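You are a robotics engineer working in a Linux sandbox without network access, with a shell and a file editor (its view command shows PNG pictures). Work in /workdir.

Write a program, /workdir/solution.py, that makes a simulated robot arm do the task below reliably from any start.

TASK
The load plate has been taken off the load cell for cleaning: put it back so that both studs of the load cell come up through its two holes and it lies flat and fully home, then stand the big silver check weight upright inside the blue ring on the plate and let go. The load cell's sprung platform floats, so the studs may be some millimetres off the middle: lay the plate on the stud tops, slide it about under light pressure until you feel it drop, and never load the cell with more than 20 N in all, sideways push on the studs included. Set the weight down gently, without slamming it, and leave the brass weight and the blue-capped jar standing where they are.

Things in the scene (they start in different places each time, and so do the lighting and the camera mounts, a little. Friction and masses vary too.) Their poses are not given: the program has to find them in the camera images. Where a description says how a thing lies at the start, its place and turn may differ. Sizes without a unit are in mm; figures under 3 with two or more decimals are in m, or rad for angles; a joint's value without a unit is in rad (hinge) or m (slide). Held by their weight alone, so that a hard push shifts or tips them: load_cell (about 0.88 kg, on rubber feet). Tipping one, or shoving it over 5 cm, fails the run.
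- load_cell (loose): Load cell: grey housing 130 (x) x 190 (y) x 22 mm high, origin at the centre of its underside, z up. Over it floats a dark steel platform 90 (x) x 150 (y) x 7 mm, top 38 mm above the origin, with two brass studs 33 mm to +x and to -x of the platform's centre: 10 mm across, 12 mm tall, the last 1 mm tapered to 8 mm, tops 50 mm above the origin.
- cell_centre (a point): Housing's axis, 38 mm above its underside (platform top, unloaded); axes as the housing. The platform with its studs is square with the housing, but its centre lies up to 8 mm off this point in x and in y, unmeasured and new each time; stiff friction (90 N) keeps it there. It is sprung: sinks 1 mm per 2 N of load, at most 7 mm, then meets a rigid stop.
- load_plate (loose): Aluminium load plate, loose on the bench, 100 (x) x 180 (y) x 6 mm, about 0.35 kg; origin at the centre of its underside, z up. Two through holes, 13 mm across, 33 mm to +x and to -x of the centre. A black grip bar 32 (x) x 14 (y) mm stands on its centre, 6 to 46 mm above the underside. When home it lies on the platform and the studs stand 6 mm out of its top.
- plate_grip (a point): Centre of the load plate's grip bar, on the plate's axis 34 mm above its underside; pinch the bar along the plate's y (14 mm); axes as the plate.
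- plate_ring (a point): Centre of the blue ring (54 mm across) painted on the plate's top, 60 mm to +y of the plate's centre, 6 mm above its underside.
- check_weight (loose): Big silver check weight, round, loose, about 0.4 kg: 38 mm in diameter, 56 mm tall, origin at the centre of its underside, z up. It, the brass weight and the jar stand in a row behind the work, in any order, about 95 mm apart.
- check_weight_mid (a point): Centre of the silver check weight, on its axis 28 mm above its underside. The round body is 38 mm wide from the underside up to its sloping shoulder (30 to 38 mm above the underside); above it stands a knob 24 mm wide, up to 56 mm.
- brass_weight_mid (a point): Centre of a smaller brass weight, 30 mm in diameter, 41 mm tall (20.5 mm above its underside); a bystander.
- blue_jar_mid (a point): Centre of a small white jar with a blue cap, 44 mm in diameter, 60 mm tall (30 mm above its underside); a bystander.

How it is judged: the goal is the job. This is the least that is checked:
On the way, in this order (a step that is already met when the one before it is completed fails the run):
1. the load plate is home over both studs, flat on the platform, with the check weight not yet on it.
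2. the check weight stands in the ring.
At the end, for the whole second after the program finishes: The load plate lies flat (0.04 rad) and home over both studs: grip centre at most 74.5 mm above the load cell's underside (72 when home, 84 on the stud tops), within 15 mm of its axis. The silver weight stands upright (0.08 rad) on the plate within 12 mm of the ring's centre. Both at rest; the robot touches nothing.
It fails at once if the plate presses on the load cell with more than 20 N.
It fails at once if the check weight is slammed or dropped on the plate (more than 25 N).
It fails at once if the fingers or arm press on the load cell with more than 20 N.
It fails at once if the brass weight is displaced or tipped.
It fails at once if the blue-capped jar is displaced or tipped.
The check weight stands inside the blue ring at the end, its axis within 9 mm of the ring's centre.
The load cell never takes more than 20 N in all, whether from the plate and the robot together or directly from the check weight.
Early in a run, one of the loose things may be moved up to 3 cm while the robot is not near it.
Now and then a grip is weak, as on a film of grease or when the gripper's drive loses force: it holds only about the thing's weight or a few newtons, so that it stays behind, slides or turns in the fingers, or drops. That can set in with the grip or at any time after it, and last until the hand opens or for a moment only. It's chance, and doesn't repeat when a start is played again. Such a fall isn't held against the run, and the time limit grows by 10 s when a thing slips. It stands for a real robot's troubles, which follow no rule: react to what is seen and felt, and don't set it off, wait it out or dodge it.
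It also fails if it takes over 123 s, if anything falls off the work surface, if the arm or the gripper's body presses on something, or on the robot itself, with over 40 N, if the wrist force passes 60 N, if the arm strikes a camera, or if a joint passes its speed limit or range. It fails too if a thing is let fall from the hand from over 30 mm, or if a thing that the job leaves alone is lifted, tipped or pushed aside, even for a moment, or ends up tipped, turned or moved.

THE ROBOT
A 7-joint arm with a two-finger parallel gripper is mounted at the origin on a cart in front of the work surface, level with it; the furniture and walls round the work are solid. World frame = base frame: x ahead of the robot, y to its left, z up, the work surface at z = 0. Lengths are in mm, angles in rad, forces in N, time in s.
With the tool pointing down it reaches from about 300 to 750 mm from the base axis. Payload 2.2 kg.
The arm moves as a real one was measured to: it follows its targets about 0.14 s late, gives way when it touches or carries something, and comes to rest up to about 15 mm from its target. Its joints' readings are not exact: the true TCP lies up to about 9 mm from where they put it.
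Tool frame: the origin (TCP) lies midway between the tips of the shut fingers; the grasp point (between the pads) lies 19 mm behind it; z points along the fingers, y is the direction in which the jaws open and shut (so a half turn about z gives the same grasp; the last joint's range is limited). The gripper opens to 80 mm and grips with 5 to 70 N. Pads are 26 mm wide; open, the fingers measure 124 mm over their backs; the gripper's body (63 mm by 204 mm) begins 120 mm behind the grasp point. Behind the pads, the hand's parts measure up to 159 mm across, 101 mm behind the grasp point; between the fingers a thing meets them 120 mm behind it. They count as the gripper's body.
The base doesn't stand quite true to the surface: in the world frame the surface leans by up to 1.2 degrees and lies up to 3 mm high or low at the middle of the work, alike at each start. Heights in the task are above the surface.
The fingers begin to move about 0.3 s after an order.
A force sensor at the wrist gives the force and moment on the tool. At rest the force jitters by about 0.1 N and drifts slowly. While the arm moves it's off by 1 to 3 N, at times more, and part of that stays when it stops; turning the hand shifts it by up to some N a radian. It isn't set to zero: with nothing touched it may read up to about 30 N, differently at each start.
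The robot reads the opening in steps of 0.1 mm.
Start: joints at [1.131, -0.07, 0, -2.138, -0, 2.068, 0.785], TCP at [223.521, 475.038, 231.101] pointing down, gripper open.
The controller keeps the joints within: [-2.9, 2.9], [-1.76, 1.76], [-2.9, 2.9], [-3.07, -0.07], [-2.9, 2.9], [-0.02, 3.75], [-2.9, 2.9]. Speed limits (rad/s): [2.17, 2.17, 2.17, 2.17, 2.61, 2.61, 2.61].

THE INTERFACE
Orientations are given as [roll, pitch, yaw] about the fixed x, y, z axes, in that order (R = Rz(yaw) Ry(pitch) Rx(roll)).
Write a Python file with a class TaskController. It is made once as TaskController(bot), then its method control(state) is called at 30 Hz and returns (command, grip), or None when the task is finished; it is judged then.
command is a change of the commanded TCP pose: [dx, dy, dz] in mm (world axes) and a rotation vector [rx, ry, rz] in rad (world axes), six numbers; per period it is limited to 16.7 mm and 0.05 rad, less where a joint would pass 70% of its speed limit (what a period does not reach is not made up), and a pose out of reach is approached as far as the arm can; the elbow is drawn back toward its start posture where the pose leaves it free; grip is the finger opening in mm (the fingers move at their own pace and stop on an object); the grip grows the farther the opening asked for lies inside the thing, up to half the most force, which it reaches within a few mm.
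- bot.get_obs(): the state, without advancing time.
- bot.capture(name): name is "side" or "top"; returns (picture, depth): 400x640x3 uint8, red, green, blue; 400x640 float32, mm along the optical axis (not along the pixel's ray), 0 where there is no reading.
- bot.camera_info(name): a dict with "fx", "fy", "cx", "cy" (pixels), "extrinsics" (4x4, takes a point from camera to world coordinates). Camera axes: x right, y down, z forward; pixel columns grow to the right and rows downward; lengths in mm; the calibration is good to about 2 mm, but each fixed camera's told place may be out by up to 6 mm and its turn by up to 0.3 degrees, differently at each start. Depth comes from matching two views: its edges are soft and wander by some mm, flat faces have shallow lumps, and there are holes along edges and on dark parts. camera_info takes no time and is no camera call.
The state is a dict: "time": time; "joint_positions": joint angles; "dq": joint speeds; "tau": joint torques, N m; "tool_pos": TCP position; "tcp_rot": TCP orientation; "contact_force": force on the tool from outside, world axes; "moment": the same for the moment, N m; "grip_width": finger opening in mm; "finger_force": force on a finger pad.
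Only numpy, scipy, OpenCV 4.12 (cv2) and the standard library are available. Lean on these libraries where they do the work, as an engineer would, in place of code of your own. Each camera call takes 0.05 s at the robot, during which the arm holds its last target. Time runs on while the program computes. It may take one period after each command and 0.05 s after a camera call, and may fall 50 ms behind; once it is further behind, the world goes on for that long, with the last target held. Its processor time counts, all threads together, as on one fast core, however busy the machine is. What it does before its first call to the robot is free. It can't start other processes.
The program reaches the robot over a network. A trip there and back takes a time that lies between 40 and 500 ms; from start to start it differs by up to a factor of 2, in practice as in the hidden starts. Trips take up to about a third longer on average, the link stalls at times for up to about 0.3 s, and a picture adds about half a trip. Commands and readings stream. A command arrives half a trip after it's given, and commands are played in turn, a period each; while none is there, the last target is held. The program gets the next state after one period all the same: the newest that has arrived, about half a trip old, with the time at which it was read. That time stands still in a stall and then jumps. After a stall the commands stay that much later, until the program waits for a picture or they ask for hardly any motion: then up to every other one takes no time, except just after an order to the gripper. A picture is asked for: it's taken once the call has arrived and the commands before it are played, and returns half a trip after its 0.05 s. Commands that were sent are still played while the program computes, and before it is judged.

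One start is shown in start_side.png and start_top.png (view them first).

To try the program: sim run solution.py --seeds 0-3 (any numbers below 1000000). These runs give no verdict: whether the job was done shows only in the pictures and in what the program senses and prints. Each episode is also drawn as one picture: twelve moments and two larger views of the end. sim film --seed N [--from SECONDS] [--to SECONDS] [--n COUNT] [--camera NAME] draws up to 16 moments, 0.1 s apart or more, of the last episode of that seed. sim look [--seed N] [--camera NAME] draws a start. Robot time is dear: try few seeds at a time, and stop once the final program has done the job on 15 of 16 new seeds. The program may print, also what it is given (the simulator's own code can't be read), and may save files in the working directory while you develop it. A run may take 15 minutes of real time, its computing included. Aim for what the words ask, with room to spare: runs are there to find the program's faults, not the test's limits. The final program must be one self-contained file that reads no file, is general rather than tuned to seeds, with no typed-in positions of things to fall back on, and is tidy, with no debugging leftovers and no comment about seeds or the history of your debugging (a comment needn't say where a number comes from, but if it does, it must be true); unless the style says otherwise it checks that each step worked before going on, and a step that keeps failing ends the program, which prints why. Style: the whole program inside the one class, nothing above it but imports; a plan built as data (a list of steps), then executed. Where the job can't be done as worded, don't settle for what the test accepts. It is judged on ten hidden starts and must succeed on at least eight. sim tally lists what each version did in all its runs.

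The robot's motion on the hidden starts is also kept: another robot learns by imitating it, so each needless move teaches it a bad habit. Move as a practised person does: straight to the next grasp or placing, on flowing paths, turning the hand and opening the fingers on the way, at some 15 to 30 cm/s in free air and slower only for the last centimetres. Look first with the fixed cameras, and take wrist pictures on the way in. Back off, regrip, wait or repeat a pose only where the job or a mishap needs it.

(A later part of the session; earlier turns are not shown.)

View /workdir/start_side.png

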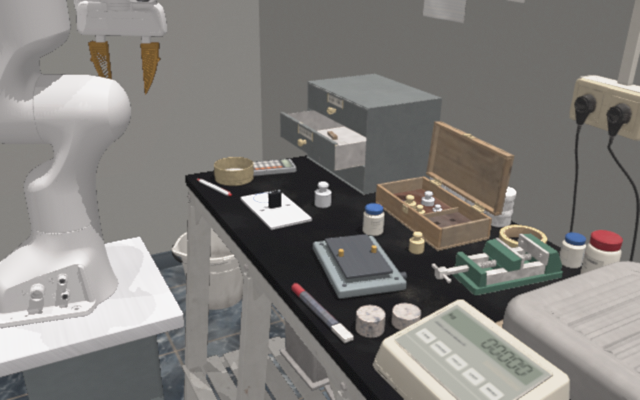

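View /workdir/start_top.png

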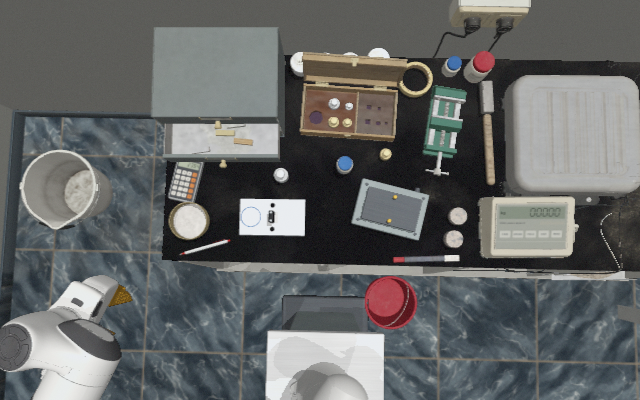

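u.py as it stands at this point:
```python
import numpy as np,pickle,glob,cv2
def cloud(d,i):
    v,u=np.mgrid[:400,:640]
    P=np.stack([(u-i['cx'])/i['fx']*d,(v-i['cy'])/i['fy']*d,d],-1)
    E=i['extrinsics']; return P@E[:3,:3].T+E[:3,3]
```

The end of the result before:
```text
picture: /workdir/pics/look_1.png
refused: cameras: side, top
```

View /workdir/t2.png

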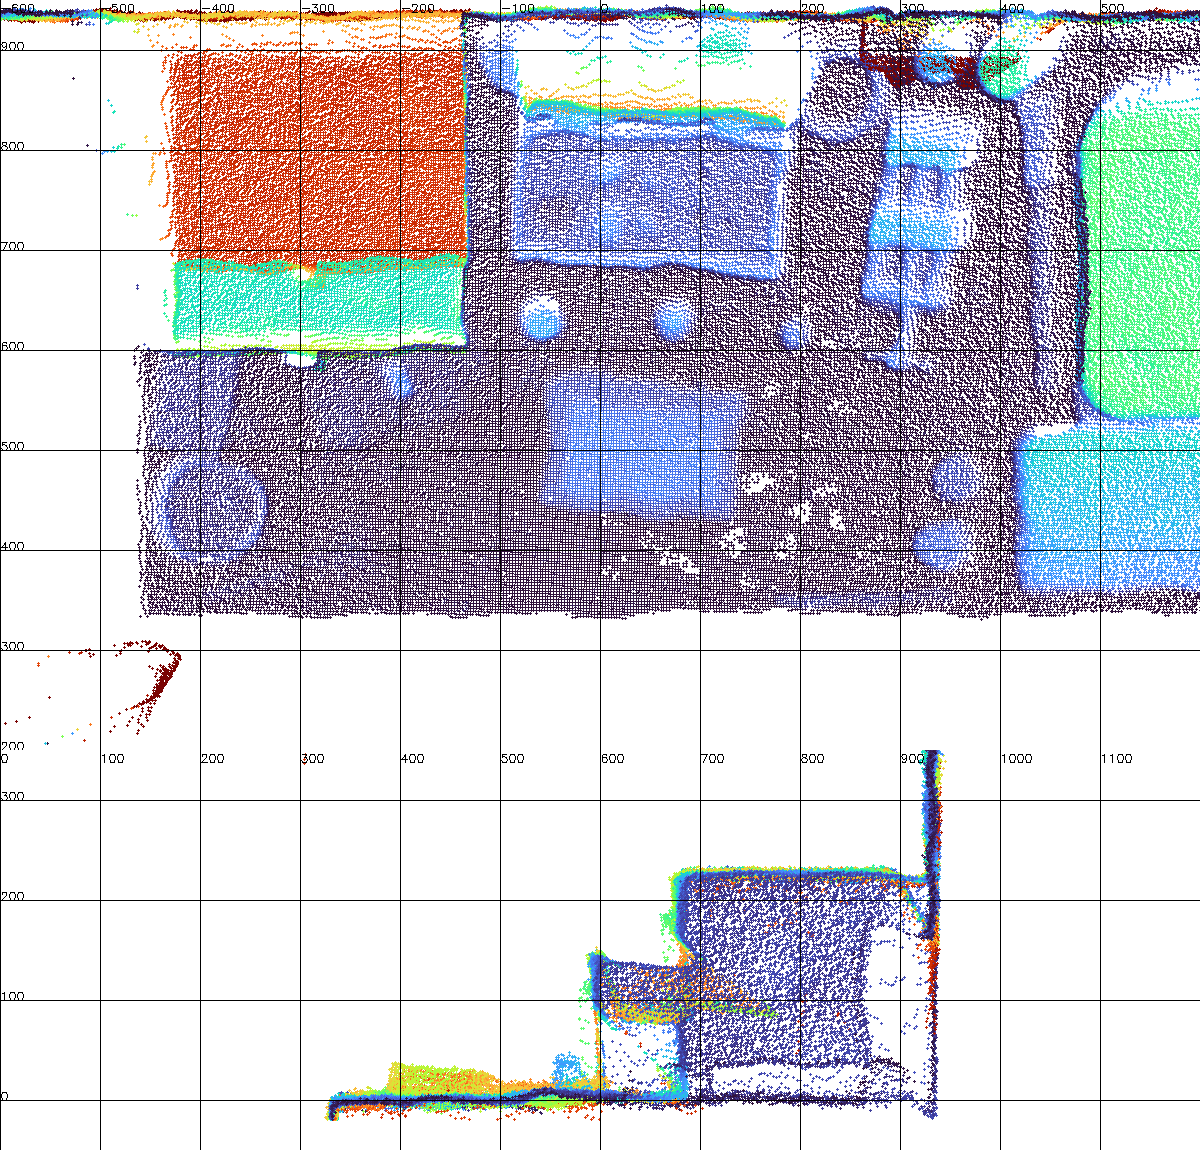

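```bash
cd /workdir; cat > v3.py <<'E'
from u import *
np.set_printoptions(precision=2,suppress=True,linewidth=200)
R=[]
for f in sorted(glob.glob('data/[cd]*.pkl')):
    D=pickle.load(open(f,'rb')); o=[]
    for c in ('top','side'):
        im,d=D[c,0];P=cloud(d,D[c])
        m=(d>0)&(im.max(2)<70)&(abs(P[...,2])<20)&(P[...,0]>360)&(P[...,0]<700)&(abs(P[...,1])<350)
        m=cv2.erode(m.astype('uint8'),np.ones((5,5)))>0
        Q=P[m];A=np.c_[np.ones(len(Q)),(Q[:,0]-500)/1000,Q[:,1]/1000]
        k=np.linalg.lstsq(A,Q[:,2],rcond=None)[0];o+=[*k,np.std(A@k-Q[:,2])]
    R.append(o);print(f,np.array(o))
print(np.mean(R,0),np.std(R,0))
D=pickle.load(open('data/d410525.pkl','rb'));D2=pickle.load(open('data/d385939.pkl','rb'))
cv2.imwrite('t1.png',np.vstack([np.hstack([cv2.resize(X['top',0][0][135:255,220:430,::-1],None,fx=4,fy=4,interpolation=0),cv2.resize(X['side',0][0][180:300,220:430,::-1],None,fx=4,fy=4,interpolation=0)]) for X in (D,D2)]))
E
python3 v3.py
```

View /workdir/t1.png

```text
data/c0_871.pkl [ 6.84  5.09 -0.59  3.4  -3.85  2.98 -1.85  2.33]
data/c1_869.pkl [9.61 6.04 3.79 3.34 5.94 8.73 5.11 2.01]
data/c2_867.pkl [5.04 7.07 0.85 3.22 0.48 3.48 3.96 2.3 ]
data/c3_870.pkl [ 0.76  7.18  7.91  3.35 -1.35 12.88  2.33  2.26]
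data/c4_912.pkl [-1.83  8.95  0.93  3.51  6.89 11.83  1.63  2.24]
data/c5_909.pkl [-1.1   3.23  4.16  3.38  3.97  5.22  7.67  2.17]
data/d375018.pkl [1.42 7.73 6.07 3.43 6.01 3.57 8.71 2.21]
data/d375678.pkl [ 3.99  8.25  2.77  3.26 -2.83  6.31  3.52  2.75]
data/d377920.pkl [ 3.14  9.87 -0.26  3.35  2.75 12.82  0.83  2.24]
data/d378101.pkl [7.04 9.6  3.44 3.48 0.65 0.61 5.29 2.28]
data/d379409.pkl [ 6.05  5.72  3.35  3.39 -0.12  8.59 -2.08  2.27]
data/d380424.pkl [ 3.8   7.85  3.67  3.15 -2.02  9.81 -0.95  2.11]
data/d381596.pkl [0.72 6.93 2.83 3.43 9.32 8.46 4.57 2.26]
data/d383045.pkl [4.59 4.54 3.42 3.35 1.83 4.66 4.04 2.09]
data/d384192.pkl [ 1.51  4.74  6.36  3.28 -4.86  8.34  0.23  2.32]
data/d385050.pkl [-0.42  7.5   3.88  3.4  -0.02  4.91 -0.9   2.48]
data/d385508.pkl [-3.05  6.14  4.41  3.51  0.9  14.61 -0.44  2.39]
data/d385939.pkl [-2.69  5.24  1.36  3.5   4.32  1.85  5.    2.29]
data/d387369.pkl [1.76 8.34 1.77 3.42 2.06 4.44 7.45 2.36]
data/d388255.pkl [ 9.01  9.32 -0.56  3.41  4.67 10.55  1.63  2.24]
data/d392395.pkl [ 3.4   7.95 -2.96  3.48  1.01 12.29  4.2   2.46]
data/d393067.pkl [1.46 6.26 7.56 3.43 4.45 1.31 3.8  2.45]
data/d401363.pkl [-1.71  6.62  4.06  3.41  0.49  7.23  2.47  2.13]
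data/d402736.pkl [ 4.46  4.85  6.22  3.43 -2.79  8.35 -0.76  2.29]
data/d403011.pkl [10.62  7.24  4.99  3.34 -5.25  7.68 -1.68  2.53]
data/d403832.pkl [-4.34  5.28  4.93  3.35  1.94  6.37  4.99  2.27]
data/d404377.pkl [ 7.57 11.43  2.27  3.26  4.48  6.27  0.77  2.48]
data/d405397.pkl [ 1.93 12.61  3.32  3.21  1.9   6.34  3.15  2.13]
data/d406405.pkl [1.4  6.6  3.87 3.48 7.07 4.68 5.53 2.33]
data/d410525.pkl [ 6.3   8.19 -1.01  3.38 -0.63  1.49 -1.9   2.44]
[2.91 7.21 3.09 3.38 1.58 6.89 2.54 2.3 ] [3.83 2.04 2.53 0.09 3.61 3.68 3.01 0.15]
```

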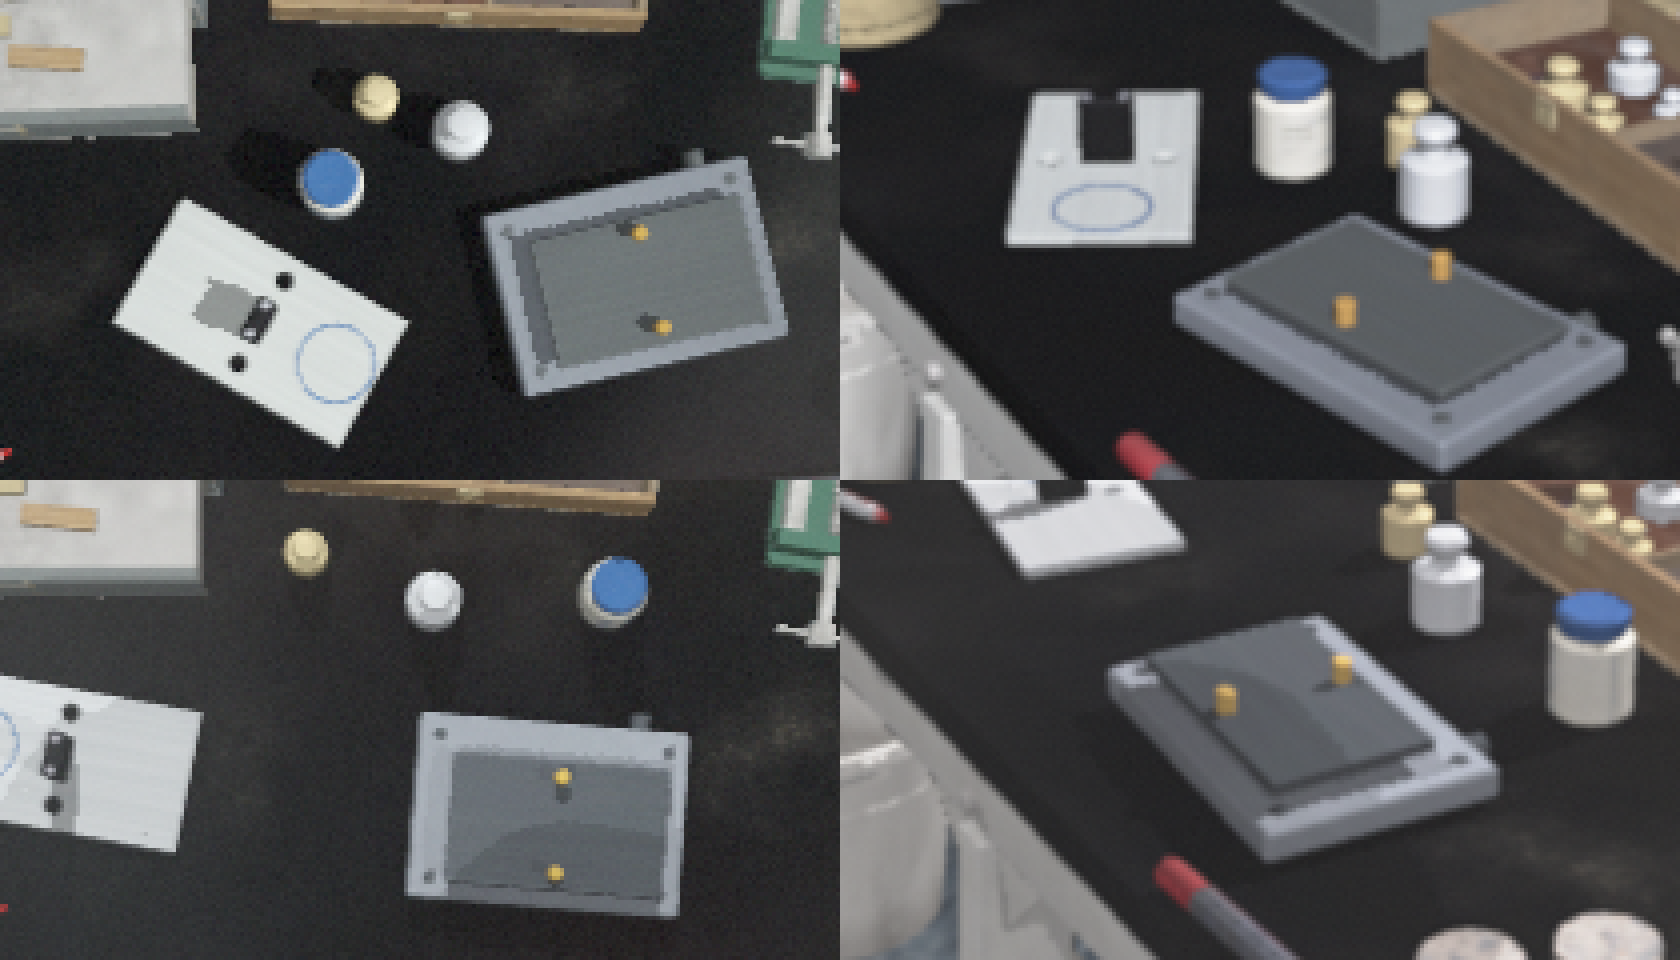

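```bash
cd /workdir; cat > per.py <<'E'
import cv2
import numpy as np
from scipy import ndimage, optimize
from scipy.spatial.transform import Rotation


class Per:
    WORK = np.array([500.0, 0.0, 0.0])

    def cloud(self, cam, depth):
        v, u = np.indices(depth.shape, dtype=np.float32)
        rays = np.dstack([u, v, np.ones_like(u)]) @ (cam["R"] @ np.linalg.inv(cam["K"])).T.astype(np.float32)
        pts = rays * depth[..., None] + cam["t"].astype(np.float32)
        pts[depth <= 0] = np.nan
        return pts

    def level(self, info, rgb, depth):
        K = np.array([[info["fx"], 0, info["cx"]], [0, info["fy"], info["cy"]], [0, 0, 1]])
        E = np.asarray(info["extrinsics"])
        cam = {"K": K, "R": E[:3, :3], "t": E[:3, 3]}
        p = self.cloud(cam, depth) - self.WORK
        bare = (rgb.max(2) < 85) & (abs(p[..., 2]) < 22) & (abs(p[..., 0]) < 200) & (abs(p[..., 1]) < 380)
        q = p[cv2.erode(bare.astype(np.uint8), np.ones((5, 5))) > 0]
        plane = np.linalg.lstsq(np.c_[q[:, :2], np.ones(len(q))], q[:, 2], rcond=None)[0]
        turn = Rotation.from_rotvec([-plane[1], plane[0], 0]).as_matrix()
        cam["R"] = turn @ cam["R"]
        cam["t"] = turn @ (cam["t"] - self.WORK - [0, 0, plane[2]]) + self.WORK
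        return cam, plane

    def project(self, cam, pts):
        p = (np.asarray(pts) - cam["t"]) @ cam["R"] @ cam["K"].T
        return p[..., :2] / p[..., 2:]

    def lift(self, cam, uv, z):
        ray = cam["R"] @ np.linalg.solve(cam["K"], [uv[0], uv[1], 1.0])
        return cam["t"] + ray * (z - cam["t"][2]) / ray[2]

    def sample(self, img, uv):
        return ndimage.map_coordinates(img, [uv[..., 1], uv[..., 0]], order=1, mode="nearest")

    def blobs(self, mask, opening=1):
        mask = cv2.morphologyEx(mask.astype(np.uint8), cv2.MORPH_OPEN, np.ones((opening, opening)))
        n, lab, stats, _ = cv2.connectedComponentsWithStats(mask, connectivity=4)
        return lab, stats
E
cat > v4.py <<'E'
from u import *
from per import *
p=Per();rows=[]
for f in sorted(glob.glob('data/[cd]*.pkl'))[:30:3]:
    D=pickle.load(open(f,'rb'))
    im,d=D['top',0];cam,pl=p.level(D['top'],im,d);P=p.cloud(cam,d)
    g=im.astype(float); y=(g[...,0]+g[...,1])/2-g[...,2]
    h=np.nan_to_num(P[...,2])
    lab,st=p.blobs((h>24)&(P[...,0]<700)&(abs(P[...,1])<400),3)
    print(f)
    for i in range(1,len(st)):
        m=lab==i
        if st[i,4]>15: print('  ',st[i,4],np.nanmean(P[m],0).round(),np.percentile(h[m],90).round(),g[m].mean(0).round(),y[m].max())
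E
python3 v4.py
```

```text
data/c0_871.pkl
   5050 [659. 265. 124.] 221.0 [162. 163. 161.] 51.0
   354 [ 664. -314.   35.] 43.0 [128. 151. 142.] 3.5
   493 [690. -69.  36.] 44.0 [135. 117.  93.] 50.5
   17 [ 692. -285.   30.] 34.0 [218. 218. 217.] 2.0
   198 [ 635. -104.   49.] 60.0 [ 95. 132. 177.] 7.0
   128 [632.  27.  41.] 53.0 [203. 207. 212.] -1.0
   51 [ 633. -185.   33.] 39.0 [213. 202. 166.] 45.0
   47 [ 594. -297.   33.] 39.0 [164. 165. 164.] 2.0
   1932 [505. -86.  36.] 41.0 [119. 124. 130.] 109.5
   64 [515. 136.  36.] 42.0 [101. 102. 107.] 0.0
   225 [ 413. -345.   31.] 35.0 [187. 183. 180.] 9.5
   2699 [203. 372. 569.] 588.0 [157. 159. 162.] 1.0
   1577 [ 77.  -8. 247.] 375.0 [143. 145. 147.] 1.0
data/c3_870.pkl
   5243 [657. 271. 127.] 221.0 [161. 162. 155.] 58.0
   433 [ 661. -299.   34.] 42.0 [144. 164. 151.] 9.5
   95 [693.  49.  37.] 43.0 [157. 134. 101.] 57.0
   364 [688. -85.  35.] 42.0 [144. 124.  97.] 56.5
   214 [ 630. -162.   48.] 60.0 [ 94. 129. 166.] 13.0
   47 [632. -64.  34.] 40.0 [207. 195. 154.] 51.0
   148 [596.  -2.  44.] 55.0 [193. 196. 194.] 1.5
   48 [ 590. -288.   33.] 42.0 [179. 179. 172.] 9.0
   2075 [ 486. -140.   37.] 43.0 [123. 130. 134.] 110.5
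   20 [ 463. -341.   27.] 30.0 [206. 200. 190.] 15.0
   57 [462. 126.  36.] 45.0 [93. 97. 96.] 2.0
   182 [ 409. -333.   32.] 36.0 [198. 193. 184.] 16.5
   2114 [201. 378. 567.] 585.0 [158. 159. 157.] 6.5
   1782 [ 74.   4. 244.] 376.0 [168. 170. 166.] 5.0
data/d375018.pkl
   4751 [660. 269. 122.] 218.0 [154. 155. 150.] 54.5
   45 [696.  65.  37.] 43.0 [130. 111.  84.] 54.0
   357 [691. -69.  37.] 43.0 [139. 120.  93.] 52.0
   286 [ 662. -300.   35.] 42.0 [124. 147. 135.] 7.0
   226 [642. -97.  48.] 60.0 [ 95. 127. 163.] 12.5
   105 [637.  -8.  40.] 51.0 [211. 215. 216.] -2.0
   40 [ 617. -184.   32.] 37.0 [211. 200. 160.] 48.0
   44 [ 597. -289.   35.] 43.0 [181. 181. 177.] 6.0
   1978 [488. -18.  37.] 42.0 [117. 122. 127.] 118.0
   49 [497. 202.  35.] 41.0 [83. 86. 88.] 6.0
   22 [ 486. -345.   27.] 29.0 [191. 186. 180.] 11.5
   143 [ 417. -336.   29.] 33.0 [191. 187. 181.] 13.0
   2349 [201. 377. 568.] 584.0 [156. 157. 157.] 3.5
   1602 [ 85.   1. 257.] 377.0 [138. 140. 139.] 3.5
data/d378101.pkl
   686 [694. 314. 196.] 222.0 [87. 89. 86.] 46.0
   285 [696. 173. 192.] 219.0 [69. 73. 72.] 4.0
   3217 [652. 268.  91.] 130.0 [155. 153. 147.] 54.5
   21 [697.  15.  35.] 40.0 [78. 65. 47.] 32.5
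   234 [693. -95.  38.] 44.0 [114.  96.  72.] 51.0
   457 [ 661. -300.   35.] 45.0 [125. 141. 131.] 9.0
   32 [643. -11.  32.] 37.0 [200. 198. 163.] 44.5
   226 [607.  40.  50.] 61.0 [ 84. 118. 157.] 10.5
   134 [ 617. -116.   41.] 53.0 [186. 188. 189.] 2.5
   1961 [ 453. -155.   37.] 42.0 [108. 113. 121.] 110.5
   51 [456. 108.  33.] 39.0 [103. 105. 107.] 4.0
   149 [ 417. -340.   29.] 33.0 [189. 186. 181.] 12.5
   2587 [204. 377. 567.] 585.0 [152. 153. 153.] 3.0
   1625 [ 90.  -2. 264.] 377.0 [167. 169. 169.] 3.0
data/d381596.pkl
   5583 [655. 263. 131.] 224.0 [154. 156. 153.] 53.0
   489 [ 666. -309.   35.] 44.0 [136. 155. 146.] 4.0
   509 [688. -60.  36.] 43.0 [143. 123. 100.] 53.5
   197 [627.  27.  50.] 61.0 [ 93. 128. 169.] 9.0
   139 [624. -76.  42.] 55.0 [191. 195. 198.] 2.0
   53 [ 595. -150.   34.] 39.0 [203. 192. 155.] 46.5
   32 [ 586. -296.   34.] 40.0 [181. 182. 180.] 4.0
   2116 [ 467. -157.   37.] 42.0 [111. 115. 123.] 109.5
   66 [507. 152.  35.] 43.0 [91. 93. 96.] 0.5
   19 [506. -73.  26.] 29.0 [149. 162. 167.] -10.5
   196 [ 407. -341.   32.] 36.0 [189. 185. 181.] 10.5
   2354 [200. 373. 570.] 588.0 [140. 142. 144.] 3.5
   738 [ 70.   1. 176.] 359.0 [190. 192. 193.] 0.5
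data/d385050.pkl
   4766 [661. 269. 123.] 220.0 [143. 142. 137.] 54.5
   62 [696.  40.  37.] 44.0 [123. 104.  78.] 50.5
   38 [694. -19.  37.] 43.0 [133. 112.  83.] 51.5
   247 [ 690. -107.   36.] 44.0 [127. 108.  85.] 52.0
   361 [ 667. -305.   34.] 42.0 [124. 142. 131.] 8.5
   232 [644. -10.  50.] 62.0 [ 89. 122. 160.] 7.5
   43 [616.  62.  34.] 41.0 [201. 196. 160.] 43.5
   44 [ 594. -292.   33.] 38.0 [164. 164. 160.] 7.0
   1955 [ 516. -126.   36.] 42.0 [121. 127. 134.] 98.5
   107 [ 529. -272.   40.] 50.0 [185. 187. 188.] 5.0
   60 [406. 166.  36.] 44.0 [95. 95. 97.] 4.0
   124 [ 408. -344.   30.] 34.0 [179. 177. 174.] 9.5
   2418 [195. 377. 571.] 587.0 [153. 156. 157.] 3.0
   1519 [ 80.   1. 247.] 376.0 [149. 152. 153.] 3.0
data/d387369.pkl
   4904 [661. 267. 124.] 220.0 [169. 169. 163.] 58.0
   24 [697.  55.  37.] 45.0 [146. 125.  95.] 53.0
   345 [ 690. -100.   37.] 43.0 [150. 129. 100.] 55.0
   350 [ 667. -310.   34.] 41.0 [146. 167. 154.] 8.5
   138 [635.  92.  41.] 53.0 [194. 196. 196.] 0.5
   46 [ 638. -178.   32.] 39.0 [225. 212. 170.] 50.5
   214 [616. -48.  50.] 62.0 [103. 136. 173.] 12.5
   41 [ 597. -300.   35.] 42.0 [201. 201. 196.] 6.5
   1985 [ 534. -180.   37.] 42.0 [121. 123. 130.] 113.5
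   18 [ 478. -369.   27.] 29.0 [205. 198. 192.] 17.5
   71 [454. 127.  36.] 45.0 [100. 100. 104.] -0.5
   21 [ 472. -351.   27.] 32.0 [207. 200. 193.] 13.5
   124 [ 410. -342.   29.] 32.0 [207. 201. 194.] 15.0
   2950 [199. 374. 571.] 589.0 [157. 157. 156.] 4.5
   1723 [ 79.  -6. 259.] 378.0 [187. 188. 186.] 4.5
data/d393067.pkl
   4767 [660. 269. 124.] 221.0 [162. 162. 158.] 51.0
   348 [ 665. -302.   35.] 43.0 [131. 153. 142.] 6.0
   369 [691. -73.  37.] 44.0 [145. 123.  97.] 52.5
   40 [645.   6.  32.] 38.0 [207. 195. 157.] 47.0
   215 [ 619. -143.   50.] 62.0 [ 91. 123. 163.] 11.0
   32 [ 596. -291.   34.] 41.0 [180. 179. 176.] 5.0
   113 [592.  27.  40.] 51.0 [205. 208. 211.] -2.5
   2062 [ 481. -132.   37.] 42.0 [123. 129. 133.] 118.5
   83 [445. 158.  36.] 44.0 [115. 118. 123.] -2.0
   152 [ 413. -339.   30.] 34.0 [188. 183. 179.] 12.0
   2169 [204. 376. 569.] 586.0 [161. 162. 163.] 2.0
   1787 [ 78.  -1. 255.] 377.0 [168. 170. 170.] 1.5
data/d403011.pkl
   4572 [661. 270. 123.] 219.0 [150. 149. 146.] 49.0
   163 [692. -71.  37.] 44.0 [119. 102.  81.] 49.0
   99 [ 691. -147.   40.] 47.0 [126. 109.  88.] 49.5
   432 [ 658. -297.   35.] 44.0 [127. 143. 134.] 6.5
   132 [615. -55.  44.] 56.0 [190. 193. 196.] 0.5
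   181 [ 610. -124.   49.] 62.0 [ 87. 123. 169.] 6.0
   34 [614.  38.  32.] 38.0 [211. 202. 165.] 43.5
   2012 [ 489. -108.   36.] 42.0 [116. 120. 130.] 108.5
   67 [476. 201.  36.] 43.0 [103. 105. 109.] -1.0
   193 [ 416. -334.   30.] 34.0 [190. 187. 184.] 9.0
   2249 [208. 376. 567.] 585.0 [153. 155. 157.] 4.0
   512 [54. 31. 79.] 148.0 [111. 114. 116.] -0.5
   473 [117. -24. 349.] 368.0 [166. 170. 172.] -1.5
data/d405397.pkl
   5174 [660. 268. 123.] 221.0 [155. 155. 150.] 56.5
   22 [691. 131.  88.] 104.0 [78. 80. 79.] 4.0
   24 [698.  33.  37.] 45.0 [153. 130.  99.] 52.0
   124 [694. -28.  38.] 45.0 [140. 120.  92.] 52.0
   180 [ 690. -126.   36.] 42.0 [132. 112.  86.] 54.0
   384 [ 668. -302.   35.] 43.0 [131. 150. 139.] 8.0
   62 [ 615. -108.   33.] 40.0 [207. 201. 164.] 46.5
   215 [602. -13.  50.] 63.0 [100. 140. 186.] 8.5
   42 [ 600. -295.   36.] 43.0 [188. 188. 184.] 6.5
   153 [ 587. -185.   41.] 54.0 [203. 206. 208.] 2.0
   54 [534. 152.  35.] 41.0 [ 99. 101. 103.] 1.0
   2064 [468. -82.  36.] 42.0 [128. 134. 141.] 109.0
   139 [ 415. -341.   29.] 33.0 [204. 201. 197.] 10.5
   2347 [210. 373. 571.] 589.0 [152. 154. 155.] 2.5
   1672 [ 76.  -1. 222.] 372.0 [140. 142. 142.] 3.0
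```

```bash
cd /workdir; cat >> per.py <<'E'

    def view(self, cam, rgb, depth):
        rgb = rgb.astype(np.float32)
        pts = self.cloud(cam, depth)
        reach = np.hypot(pts[..., 0], pts[..., 1])
        return {"cam": cam, "rgb": rgb, "grey": rgb.mean(2), "pts": pts,
                "yellow": rgb[..., :2].mean(2) - rgb[..., 2],
                "z": np.nan_to_num(pts[..., 2]), "near": (reach > 300) & (reach < 760)}

    def spot(self, img, uv, radius):
        """Sub-pixel centre and strength of the bright spot of img near pixel uv."""
        for _ in range(3):
            c = np.round(uv).astype(int)
            v, u = np.mgrid[c[1] - radius:c[1] + radius + 1, c[0] - radius:c[0] + radius + 1]
            w = img[v.clip(0, img.shape[0] - 1), u.clip(0, img.shape[1] - 1)]
            w = w - np.median(w)
            peak = w.max()
            w = np.clip(w - 0.25 * peak, 0, 0.4 * peak) + 1e-9
            uv = np.array([(w * u).sum(), (w * v).sum()]) / w.sum()
        return uv, peak

    def outline(self, cam, pos, rot, size):
        """Points along a box's silhouette, and the same points 1 mm farther out, in the box's frame."""
        eye = (cam["t"] - pos) @ rot
        pts, out = [], []
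        for axis in (0, 1):
            for sign in (-1, 1):
                half = size[1 - axis] / 2 - 8
                p = np.zeros((int(half / 2), 3))
                p[:, axis] = sign * size[axis] / 2
                p[:, 1 - axis] = np.linspace(-half, half, len(p))
                p[:, 2] = 0 if sign * eye[axis] > size[axis] / 2 else size[2]
                pts.append(p)
                out.append(np.tile(sign * np.eye(3)[axis], (len(p), 1)))
        return np.vstack(pts), np.vstack(out)

    def fit_box(self, view, pos, rot, size, reaches=(4, 2, 2)):
        cam = view["cam"]
        for reach in reaches:
            pts, out = self.outline(cam, pos, rot, size)
            uv = self.project(cam, pos + pts @ rot.T)
            along = self.project(cam, pos + (pts + np.cross([0, 0, 1], out)) @ rot.T) - uv
            normal = along[:, ::-1] * [-1, 1] / np.linalg.norm(along, axis=1, keepdims=True)
            s = np.arange(-reach - 1, reach + 1.01, 0.25)
            line = self.sample(view["grey"], uv[:, None] + s[:, None] * normal[:, None])
            fall = line[:, :-8] - line[:, 8:]
            best = fall.max(1)
            w = np.clip(fall - 0.6 * best[:, None], 0, None) * (abs(s[4:-4] - s[4:-4][fall.argmax(1), None]) < 1.3)
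            edge = uv + normal * ((w @ s[4:-4]) / (w.sum(1) + 1e-9))[:, None]
            ok = best > 25
            if ok.sum() < 20:
                return pos, rot, 0.0

            def moved(x):
                return pos + rot @ [x[0], x[1], 0], rot @ Rotation.from_rotvec([0, 0, x[2] / 100]).as_matrix()

            def miss(x):
                p, r = moved(x)
                return ((self.project(cam, p + pts @ r.T) - edge) * normal).sum(1)[ok]
            fit = optimize.least_squares(miss, np.zeros(3), loss="cauchy", f_scale=reach / 8, max_nfev=15)
            pos, rot = moved(fit.x)
        self.dbg=(edge[ok],fit.fun,out[ok])
        return pos, rot, (abs(fit.fun) < 0.6).sum() / len(pts)

    def rz(self, yaw):
        return Rotation.from_rotvec([0, 0, yaw]).as_matrix()

    def find_cell(self, top):
        lab, stats = self.blobs((top["z"] > 28) & (top["z"] < 60) & top["near"], 5)
        for i in np.flatnonzero((stats[:, 4] > 1200) & (stats[:, 4] < 4000)):
            spots, st = self.blobs((lab == i) & (top["yellow"] > 40))
            ids = [k for k in range(1, len(st)) if 4 <= st[k, 4] <= 30]
            studs = [self.lift(top["cam"], self.spot(top["yellow"], st[k, :2] + (st[k, 2:4] - 1) / 2, 4)[0], 46) for k in ids]
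            for a in studs:
                for b in studs:
                    if b[0] > a[0] and abs(np.linalg.norm(b - a) - 66) < 4:
                        yaw = np.arctan2(*(b - a)[1::-1])
                        mid = (a + b) / 2 * [1, 1, 0]
                        pos, rot, q = self.fit_box(top, mid, self.rz(yaw), (130, 190, 22), (5, 2, 2))
                        return mid, yaw, np.linalg.norm(b - a), pos, np.arctan2(rot[1, 0], rot[0, 0]), q
        return None

    def find_plate(self, top):
        cam, grey = top["cam"], top["grey"]
        filled = cv2.morphologyEx(grey, cv2.MORPH_CLOSE, np.ones((11, 11)))
        dark = (filled - grey > 70) & (grey < 90) & (filled > 130)
        lab, stats = self.blobs(cv2.dilate((dark & top["near"] & (top["z"] > 18) & (top["z"] < 115)).astype(np.uint8), np.ones((3, 3))))
        found = []
        for i in np.flatnonzero((stats[:, 4] > 40) & (stats[:, 4] < 400)):
            u, v = stats[i, :2] + stats[i, 2:4] // 2
            if min(u, v) < 30: continue
            win = np.s_[v - 18:v + 19, u - 18:u + 19]
            face = (grey[win] > 120) & (top["z"][win] != 0) & (cv2.dilate((lab[win] == i).astype(np.uint8), np.ones((7, 7))) == 0)
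            if face.mean() < 0.5: continue
            z = np.median(top["z"][win][face])
            pos = self.lift(cam, (u, v), z + 25) - [0, 0, 31]
            if z < 13: pos[2] = 0
            yaws = np.arange(0, np.pi, 0.06)
            pts, out = self.outline(cam, pos, np.eye(3), (100, 180, 6))
            rots = Rotation.from_rotvec(yaws[:, None] * [0, 0, 1]).as_matrix().transpose(0, 2, 1)
            inner, outer = (self.sample(grey, self.project(cam, pos + (pts + k * out) @ rots)) for k in (-8, 8))
            yaw = yaws[np.clip(inner - outer, -40, 40).mean(1).argmax()]
            found.append(self.fit_box(top, pos, self.rz(yaw), (100, 180, 6)))
        print('   cands', [round(f[2], 2) for f in found], end='')
        return max(found, key=lambda f: f[2]) if found else None

    def find_weight(self, top):
        lab, stats = self.blobs((top["z"] > 22) & top["near"], 3)
        res=[]
        for i in np.flatnonzero((stats[:, 4] > 60) & (stats[:, 4] < 300)):
            m = lab == i
            colour = np.median(top["rgb"][m], 0)
            height = np.percentile(top["z"][m], 95)
            if 44 < height < 66 and np.ptp(colour) < 25 and colour.mean() > 130:
                c = top["pts"][m].mean(0)
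                uv = self.project(top["cam"], c)
                v, u = np.indices(m.shape)
                near = np.hypot(u - uv[0], v - uv[1]) < 12
                l2, _ = self.blobs(near & (top["grey"] > 100), 3)
                sil = l2 == l2[int(uv[1]+.5), int(uv[0]+.5)]
                p = self.lift(top["cam"], (u[sil].mean(), v[sil].mean()), 17)
                res.append((p[:2].round(1), (p-c)[:2].round(1), sil.sum(), height.round()))
        return res
E
cat > v4.py <<'E'
from u import *
from per import *
import time
np.set_printoptions(precision=1,suppress=True,linewidth=200)
p=Per();rows=[]
for f in sorted(glob.glob('data/[cd]*.pkl')):
    D=pickle.load(open(f,'rb'));t=time.time()
    V={}
    for c in('top','side'):
        im,d=D[c,0];cam,pl=p.level(D[c],im,d);V[c]=p.view(cam,im,d)
    c=p.find_cell(V['top']);pl=p.find_plate(V['top']);w=p.find_weight(V['top'])
    t=time.time()-t
    print(f,'%.2f'%t,c[0],'dyaw %.2f len %.1f'%(np.degrees(c[1]-c[4]),c[2]),c[3]-c[0],'%.2f'%c[5],pl[0],w)
    S=V['side'];sh=[]
    for s in(-33,33):
        uv=p.project(S['cam'],c[0]+p.rz(c[4])@[s,0,44]);sh.append(p.spot(S['yellow'],uv,6)[0]-uv)
    S['cam']['K'][:2,2]+=np.mean(sh,0)
    q=p.fit_box(S,pl[0],pl[1],(100,180,6))
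    print('      shift',sh[0],sh[1]-sh[0],'side-top plate',q[0]-pl[0],np.degrees(Rotation.from_matrix(q[1]@pl[1].T).as_rotvec()[2]).round(2),round(q[2],2))
E
OMP_NUM_THREADS=1 python3 v4.py
```

```text
   cands [np.float64(0.39), np.float64(0.38), np.float64(0.99)]data/c0_871.pkl 0.28 [506.9 -87.4   0. ] dyaw 0.01 len 65.6 [7.5 1.4 0. ] 0.70 [515.8 136.1   0. ] [(array([637.1,  30. ]), array([5.1, 3.3]), np.int64(172), np.float32(54.0))]
      shift [ 0.3 -2.9] [ 0.  -0.1] side-top plate [1.3 0.5 0. ] -0.45 0.49
   cands [np.float64(0.14), np.float64(1.0)]data/c1_869.pkl 0.23 [494.6 -29.5   0. ] dyaw 0.05 len 65.7 [-1.3 -2.7  0. ] 0.73 [456.  185.3   0. ] [(array([629.5, -35.2]), array([4.7, 0.6]), np.int64(168), np.float32(55.0))]
      shift [-1.9 -0.9] [-0.1  0. ] side-top plate [1.  1.5 0. ] -0.04 0.85
   cands [np.float64(0.24), np.float64(0.26), np.float64(0.92)]data/c2_867.pkl 0.22 [493.2 -62.7   0. ] dyaw 0.03 len 66.1 [-5.8 -4.5  0. ] 0.96 [580.  142.1   0. ] [(array([641.4, -49.7]), array([ 4.3, -1.8]), np.int64(182), np.float32(56.0))]
      shift [-2.6  0.5] [0.1 0.1] side-top plate [0.4 0.3 0. ] 0.31 0.85
   cands [np.float64(0.37), np.float64(1.0)]data/c3_870.pkl 0.19 [ 486.7 -138.8    0. ] dyaw -0.21 len 66.0 [2.9 0.8 0. ] 0.82 [460.3 129.    0. ] [(array([598.8,  -0.5]), array([1.7, 1.3]), np.int64(171), np.float32(56.0))]
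      shift [6.2 0.5] [-0.  -0.1] side-top plate [-1.6  0.3  0. ] 0.31 0.94
   cands [np.float64(0.18), np.float64(0.06), np.float64(0.99)]data/c4_912.pkl 0.24 [ 549.9 -117.     0. ] dyaw 0.25 len 65.8 [9. 1. 0.] 0.70 [431.8 106.2   0. ] [(array([586.1, 114. ]), array([1.7, 4.1]), np.int64(161), np.float32(56.0))]
      shift [-1.  -0.4] [-0.1  0.2] side-top plate [1.5 3.7 0. ] 0.16 0.63
   cands [np.float64(0.38), np.float64(0.03), np.float64(1.0)]data/c5_909.pkl 0.23 [ 534.4 -114.7    0. ] dyaw 0.23 len 66.0 [0.5 2.2 0. ] 0.70 [447.2 128.1   0. ] [(array([589.8,  32.5]), array([-0. ,  1.4]), np.int64(170), np.float32(53.0))]
      shift [2.8 0.7] [-0.3  0.2] side-top plate [-1.3  3.2  0. ] 0.36 0.9
   cands [np.float64(0.38), np.float64(1.0)]data/d375018.pkl 0.19 [487.3 -18.2   0. ] dyaw -0.23 len 66.0 [-6.8  1.   0. ] 0.70 [498.4 204.    0. ] [(array([641.7,  -7.7]), array([4.9, 1.1]), np.int64(167), np.float32(52.0))]
      shift [-1.8 -0.1] [ 0.1 -0.1] side-top plate [1.9 1.8 0. ] -0.18 0.64
   cands [np.float64(0.19), np.float64(0.06), np.float64(1.0), np.float64(0.28)]data/d375678.pkl 0.27 [ 526.  -146.2    0. ] dyaw -0.13 len 66.1 [9.9 1.2 0. ] 0.65 [491.  253.3   0. ] [(array([601. ,  46.7]), array([5.1, 3.2]), np.int64(171), np.float32(57.0))]
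      shift [ 0.5 -0.1] [-0.   0.3] side-top plate [ 1.6 -0.9  0. ] -0.01 0.93
   cands [np.float64(0.27), np.float64(0.38), np.float64(0.86), np.float64(0.06)]data/d377920.pkl 0.26 [ 516.2 -137.3    0. ] dyaw -0.42 len 66.2 [-0.1  7.9  0. ] 0.70 [563.6 191.8   0. ] [(array([ 632.5, -113.7]), array([ 3.5, -0.6]), np.int64(163), np.float32(55.0))]
      shift [ 1.4 -1.8] [ 0.1 -0. ] side-top plate [0.2 0.2 0. ] 0.04 0.62
   cands [np.float64(0.06), np.float64(0.99)]data/d378101.pkl 0.20 [ 451.3 -152.9    0. ] dyaw 0.13 len 65.7 [6.2 4.5 0. ] 0.60 [454.1 108.9   0. ] [(array([ 621.8, -118.1]), array([ 4.4, -2.4]), np.int64(160), np.float32(55.0))]
      shift [-5.7 -0.2] [ 0.2 -0.3] side-top plate [1.5 1.9 0. ] 0.09 0.6
   cands [np.float64(0.38), np.float64(0.08), np.float64(0.99), np.float64(0.19)]data/d379409.pkl 0.26 [ 459.3 -107.7    0. ] dyaw 0.03 len 65.9 [-5.6  0.1  0. ] 0.70 [491.2 137.8   0. ] [(array([586.2, -42.4]), array([2.6, 3.4]), np.int64(167), np.float32(53.0))]
      shift [ 2.6 -0.4] [ 0.  -0.1] side-top plate [-2.2  0.1  0. ] -0.4 0.95
   cands [np.float64(0.14), np.float64(1.0)]data/d380424.pkl 0.24 [ 491.8 -144.9    0. ] dyaw -0.04 len 66.4 [-3.2 -0.7  0. ] 0.80 [524.5 153.    0. ] [(array([ 637.8, -145.9]), array([4.7, 0.6]), np.int64(178), np.float32(55.0))]
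      shift [1.1 0.6] [ 0.2 -0.2] side-top plate [0.  1.1 0. ] -0.05 0.9
   cands [np.float64(0.3), 0.0, np.float64(1.0)]data/d381596.pkl 0.23 [ 466.9 -156.7    0. ] dyaw -0.47 len 66.4 [5.5 1.5 0. ] 1.00 [507.9 152.8   0. ] [(array([626.8, -75. ]), array([3.1, 1.2]), np.int64(170), np.float32(56.0))]
      shift [ 3.  -1.5] [-0.2  0.2] side-top plate [-4.6 -3.7  0. ] -0.22 0.97
   cands [np.float64(0.39), np.float64(1.0)]data/d383045.pkl 0.21 [ 516.6 -139.5    0. ] dyaw 0.07 len 65.9 [-3.9 -0.3  0. ] 0.50 [501.  188.8   0. ] [(array([635.5,  10.5]), array([5. , 1.3]), np.int64(169), np.float32(57.0))]
      shift [3.  0.3] [-0.  -0.5] side-top plate [-2.8  2.3  0. ] 0.13 0.96
   cands [np.float64(0.17), np.float64(0.05), np.float64(1.0)]data/d384192.pkl 0.22 [ 491.4 -172.7    0. ] dyaw -0.12 len 66.3 [1.9 6.  0. ] 0.50 [470.1 188.    0. ] [(array([547.3, -26.7]), array([1.9, 0.3]), np.int64(171), np.float32(56.0))]
      shift [ 0.  -1.7] [0.1 0.2] side-top plate [3.5 3.8 0. ] -0.38 0.66
   cands [np.float64(0.37), np.float64(0.06), np.float64(0.98)]data/d385050.pkl 0.24 [ 517.5 -126.6    0. ] dyaw -0.16 len 66.2 [4.6 4.  0. ] 0.70 [411.2 167.1   0. ] [(array([ 530.1, -271.3]), array([1.2, 0.1]), np.int64(158), np.float32(53.0))]
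      shift [-2.4 -1. ] [-0.1  0.3] side-top plate [-0.8  3.1  0. ] 0.05 0.9
   cands [np.float64(0.39), np.float64(1.0)]data/d385508.pkl 0.22 [ 506.1 -143.3    0. ] dyaw 0.68 len 66.1 [ 3.7 -4.1  0. ] 0.70 [500.9 132.    0. ] [(array([640. ,  24.6]), array([ 6.5, -0.9]), np.int64(167), np.float32(53.0))]
      shift [-0.1  0.4] [0.1 0.3] side-top plate [-1.7  1.5  0. ] -0.38 0.81
   cands [np.float64(0.38), np.float64(1.0)]data/d385939.pkl 0.19 [ 453.5 -112.9    0. ] dyaw 0.16 len 66.1 [7.9 4.8 0. ] 1.00 [494.1 233.6   0. ] [(array([611.3, -25.3]), array([ 1.8, -3.2]), np.int64(167), np.float32(56.0))]
      shift [ 0.6 -3.1] [-0.2  0.1] side-top plate [ 0.8 -5.9  0. ] -0.07 0.88
   cands [np.float64(0.19), np.float64(0.06), np.float64(1.0)]data/d387369.pkl 0.22 [ 531.9 -181.     0. ] dyaw 0.13 len 66.2 [-1.9 -5.   0. ] 0.68 [453.2 128.7   0. ] [(array([637.6,  98.2]), array([2.9, 5.7]), np.int64(174), np.float32(55.0))]
      shift [-2.4 -0.9] [-0.1 -0. ] side-top plate [-2.9 -2.3  0. ] 0.19 0.97
   cands [np.float64(0.38), np.float64(1.0)]data/d388255.pkl 0.18 [ 473.8 -148.5    0. ] dyaw -0.21 len 65.7 [-6.7 -1.   0. ] 0.50 [562.3 102.8   0. ] [(array([613.4, -45.5]), array([3.4, 0.5]), np.int64(162), np.float32(55.0))]
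      shift [ 0.4 -2.5] [0.1 0.1] side-top plate [-1.3 -4.3  0. ] -0.69 0.94
   cands [np.float64(0.37), np.float64(1.0)]data/d392395.pkl 0.20 [ 505.9 -184.5    0. ] dyaw 0.01 len 66.1 [3.2 1.9 0. ] 0.64 [486.3  73.2   0. ] [(array([644.4, -15.1]), array([2.5, 0.6]), np.int64(159), np.float32(56.0))]
      shift [-2.  -1.1] [0.1 0.5] side-top plate [5.7 1.  0. ] -0.45 0.67
   cands [np.float64(0.37), np.float64(1.0)]data/d393067.pkl 0.21 [ 482.3 -130.3    0. ] dyaw -0.32 len 66.1 [1.7 6.1 0. ] 0.64 [443.2 157.5   0. ] [(array([592.8,  29. ]), array([0.4, 2. ]), np.int64(164), np.float32(52.0))]
      shift [-1.8 -1.3] [-0.1  0.2] side-top plate [ 0.2 -2.6  0. ] 0.17 0.96
   cands [np.float64(0.22), np.float64(0.37), np.float64(0.27), np.float64(0.79)]data/d401363.pkl 0.25 [496.7 -42.1   0. ] dyaw 0.16 len 66.0 [5.5 1.8 0. ] 0.81 [568.7 201.1   0. ] [(array([626.3, -73.2]), array([ 0.5, -1.1]), np.int64(168), np.float32(54.0))]
      shift [1.6 0.6] [-0.   0.2] side-top plate [-0.7  0.7  0. ] -0.17 0.89
   cands [np.float64(0.37), np.float64(0.06), np.float64(1.0)]data/d402736.pkl 0.22 [ 507.6 -171.     0. ] dyaw -1.45 len 65.6 [-0.8 -0.5  0. ] 0.50 [441.1 153.7   0. ] [(array([582.7,  10. ]), array([2. , 0.5]), np.int64(166), np.float32(57.0))]
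      shift [4.7 0.9] [ 0.7 -0.2] side-top plate [-0.8  5.3  0. ] 0.1 0.94
   cands [np.float64(0.36), np.float64(0.07), np.float64(1.0)]data/d403011.pkl 0.21 [ 489.1 -108.5    0. ] dyaw -1.29 len 65.9 [-3.3 -7.1  0. ] 0.76 [474.8 206.7   0. ] [(array([618.1, -55.4]), array([ 3.5, -0.5]), np.int64(158), np.float32(57.0))]
      shift [-2.   1.5] [0.4 0.4] side-top plate [3.8 9.  0. ] -0.16 0.85
   cands [np.float64(0.18), np.float64(1.0)]data/d403832.pkl 0.22 [490.5 -83.1   0. ] dyaw -0.17 len 66.2 [6.9 7.1 0. ] 0.94 [476.4 182.9   0. ] [(array([ 617.9, -108.7]), array([ 2.1, -1.1]), np.int64(170), np.float32(53.0)), (array([ 605.8, -298.8]), array([ 7.9, -4.5]), np.int64(89), np.float32(47.0))]
      shift [ 0.7 -0.8] [0.1 0.2] side-top plate [ 1.6 -0.6  0. ] -0.73 0.9
   cands [np.float64(0.38)]data/d404377.pkl 0.17 [ 476.5 -176.9    0. ] dyaw 0.19 len 65.9 [ 6.5 -6.9  0. ] 0.56 [614.3 369.9  76.3] [(array([601.2, -68.8]), array([2.8, 0.1]), np.int64(174), np.float32(56.0))]
      shift [-1.9  1.3] [0.1 0.2] side-top plate [22.9 51.2  0. ] -1.78 0.12
   cands [np.float64(0.39), np.float64(0.98)]data/d405397.pkl 0.20 [470.3 -83.3   0. ] dyaw 0.35 len 66.1 [-0.2  0.3  0. ] 0.97 [532.6 152.6   0. ] [(array([ 588.7, -187.3]), array([ 2.1, -2.2]), np.int64(175), np.float32(55.0))]
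      shift [-3.5 -1.6] [ 0.2 -0.4] side-top plate [0.4 0.7 0. ] -0.16 0.83
   cands [np.float64(0.19), np.float64(0.06), np.float64(1.0)]data/d406405.pkl 0.23 [ 445.5 -114.6    0. ] dyaw -0.22 len 66.3 [ 1.  -7.8  0. ] 0.99 [488.5 171.5   0. ] [(array([639.5, -74.5]), array([ 2.2, -2.7]), np.int64(173), np.float32(54.0))]
      shift [-0.5 -0.3] [-0.  -0.1] side-top plate [-2.7 -4.   0. ] -0.6 0.66
   cands [np.float64(1.0)]data/d410525.pkl 0.18 [ 500.4 -180.6    0. ] dyaw 0.17 len 66.3 [4.5 7.5 0. ] 0.80 [478.5  88.4   0. ] [(array([609.3, -54.9]), array([1.5, 0.8]), np.int64(163), np.float32(56.0))]
      shift [-0.4 -1.7] [ 0. -0.] side-top plate [-0.5 -2.7  0. ] -0.01 0.95
```

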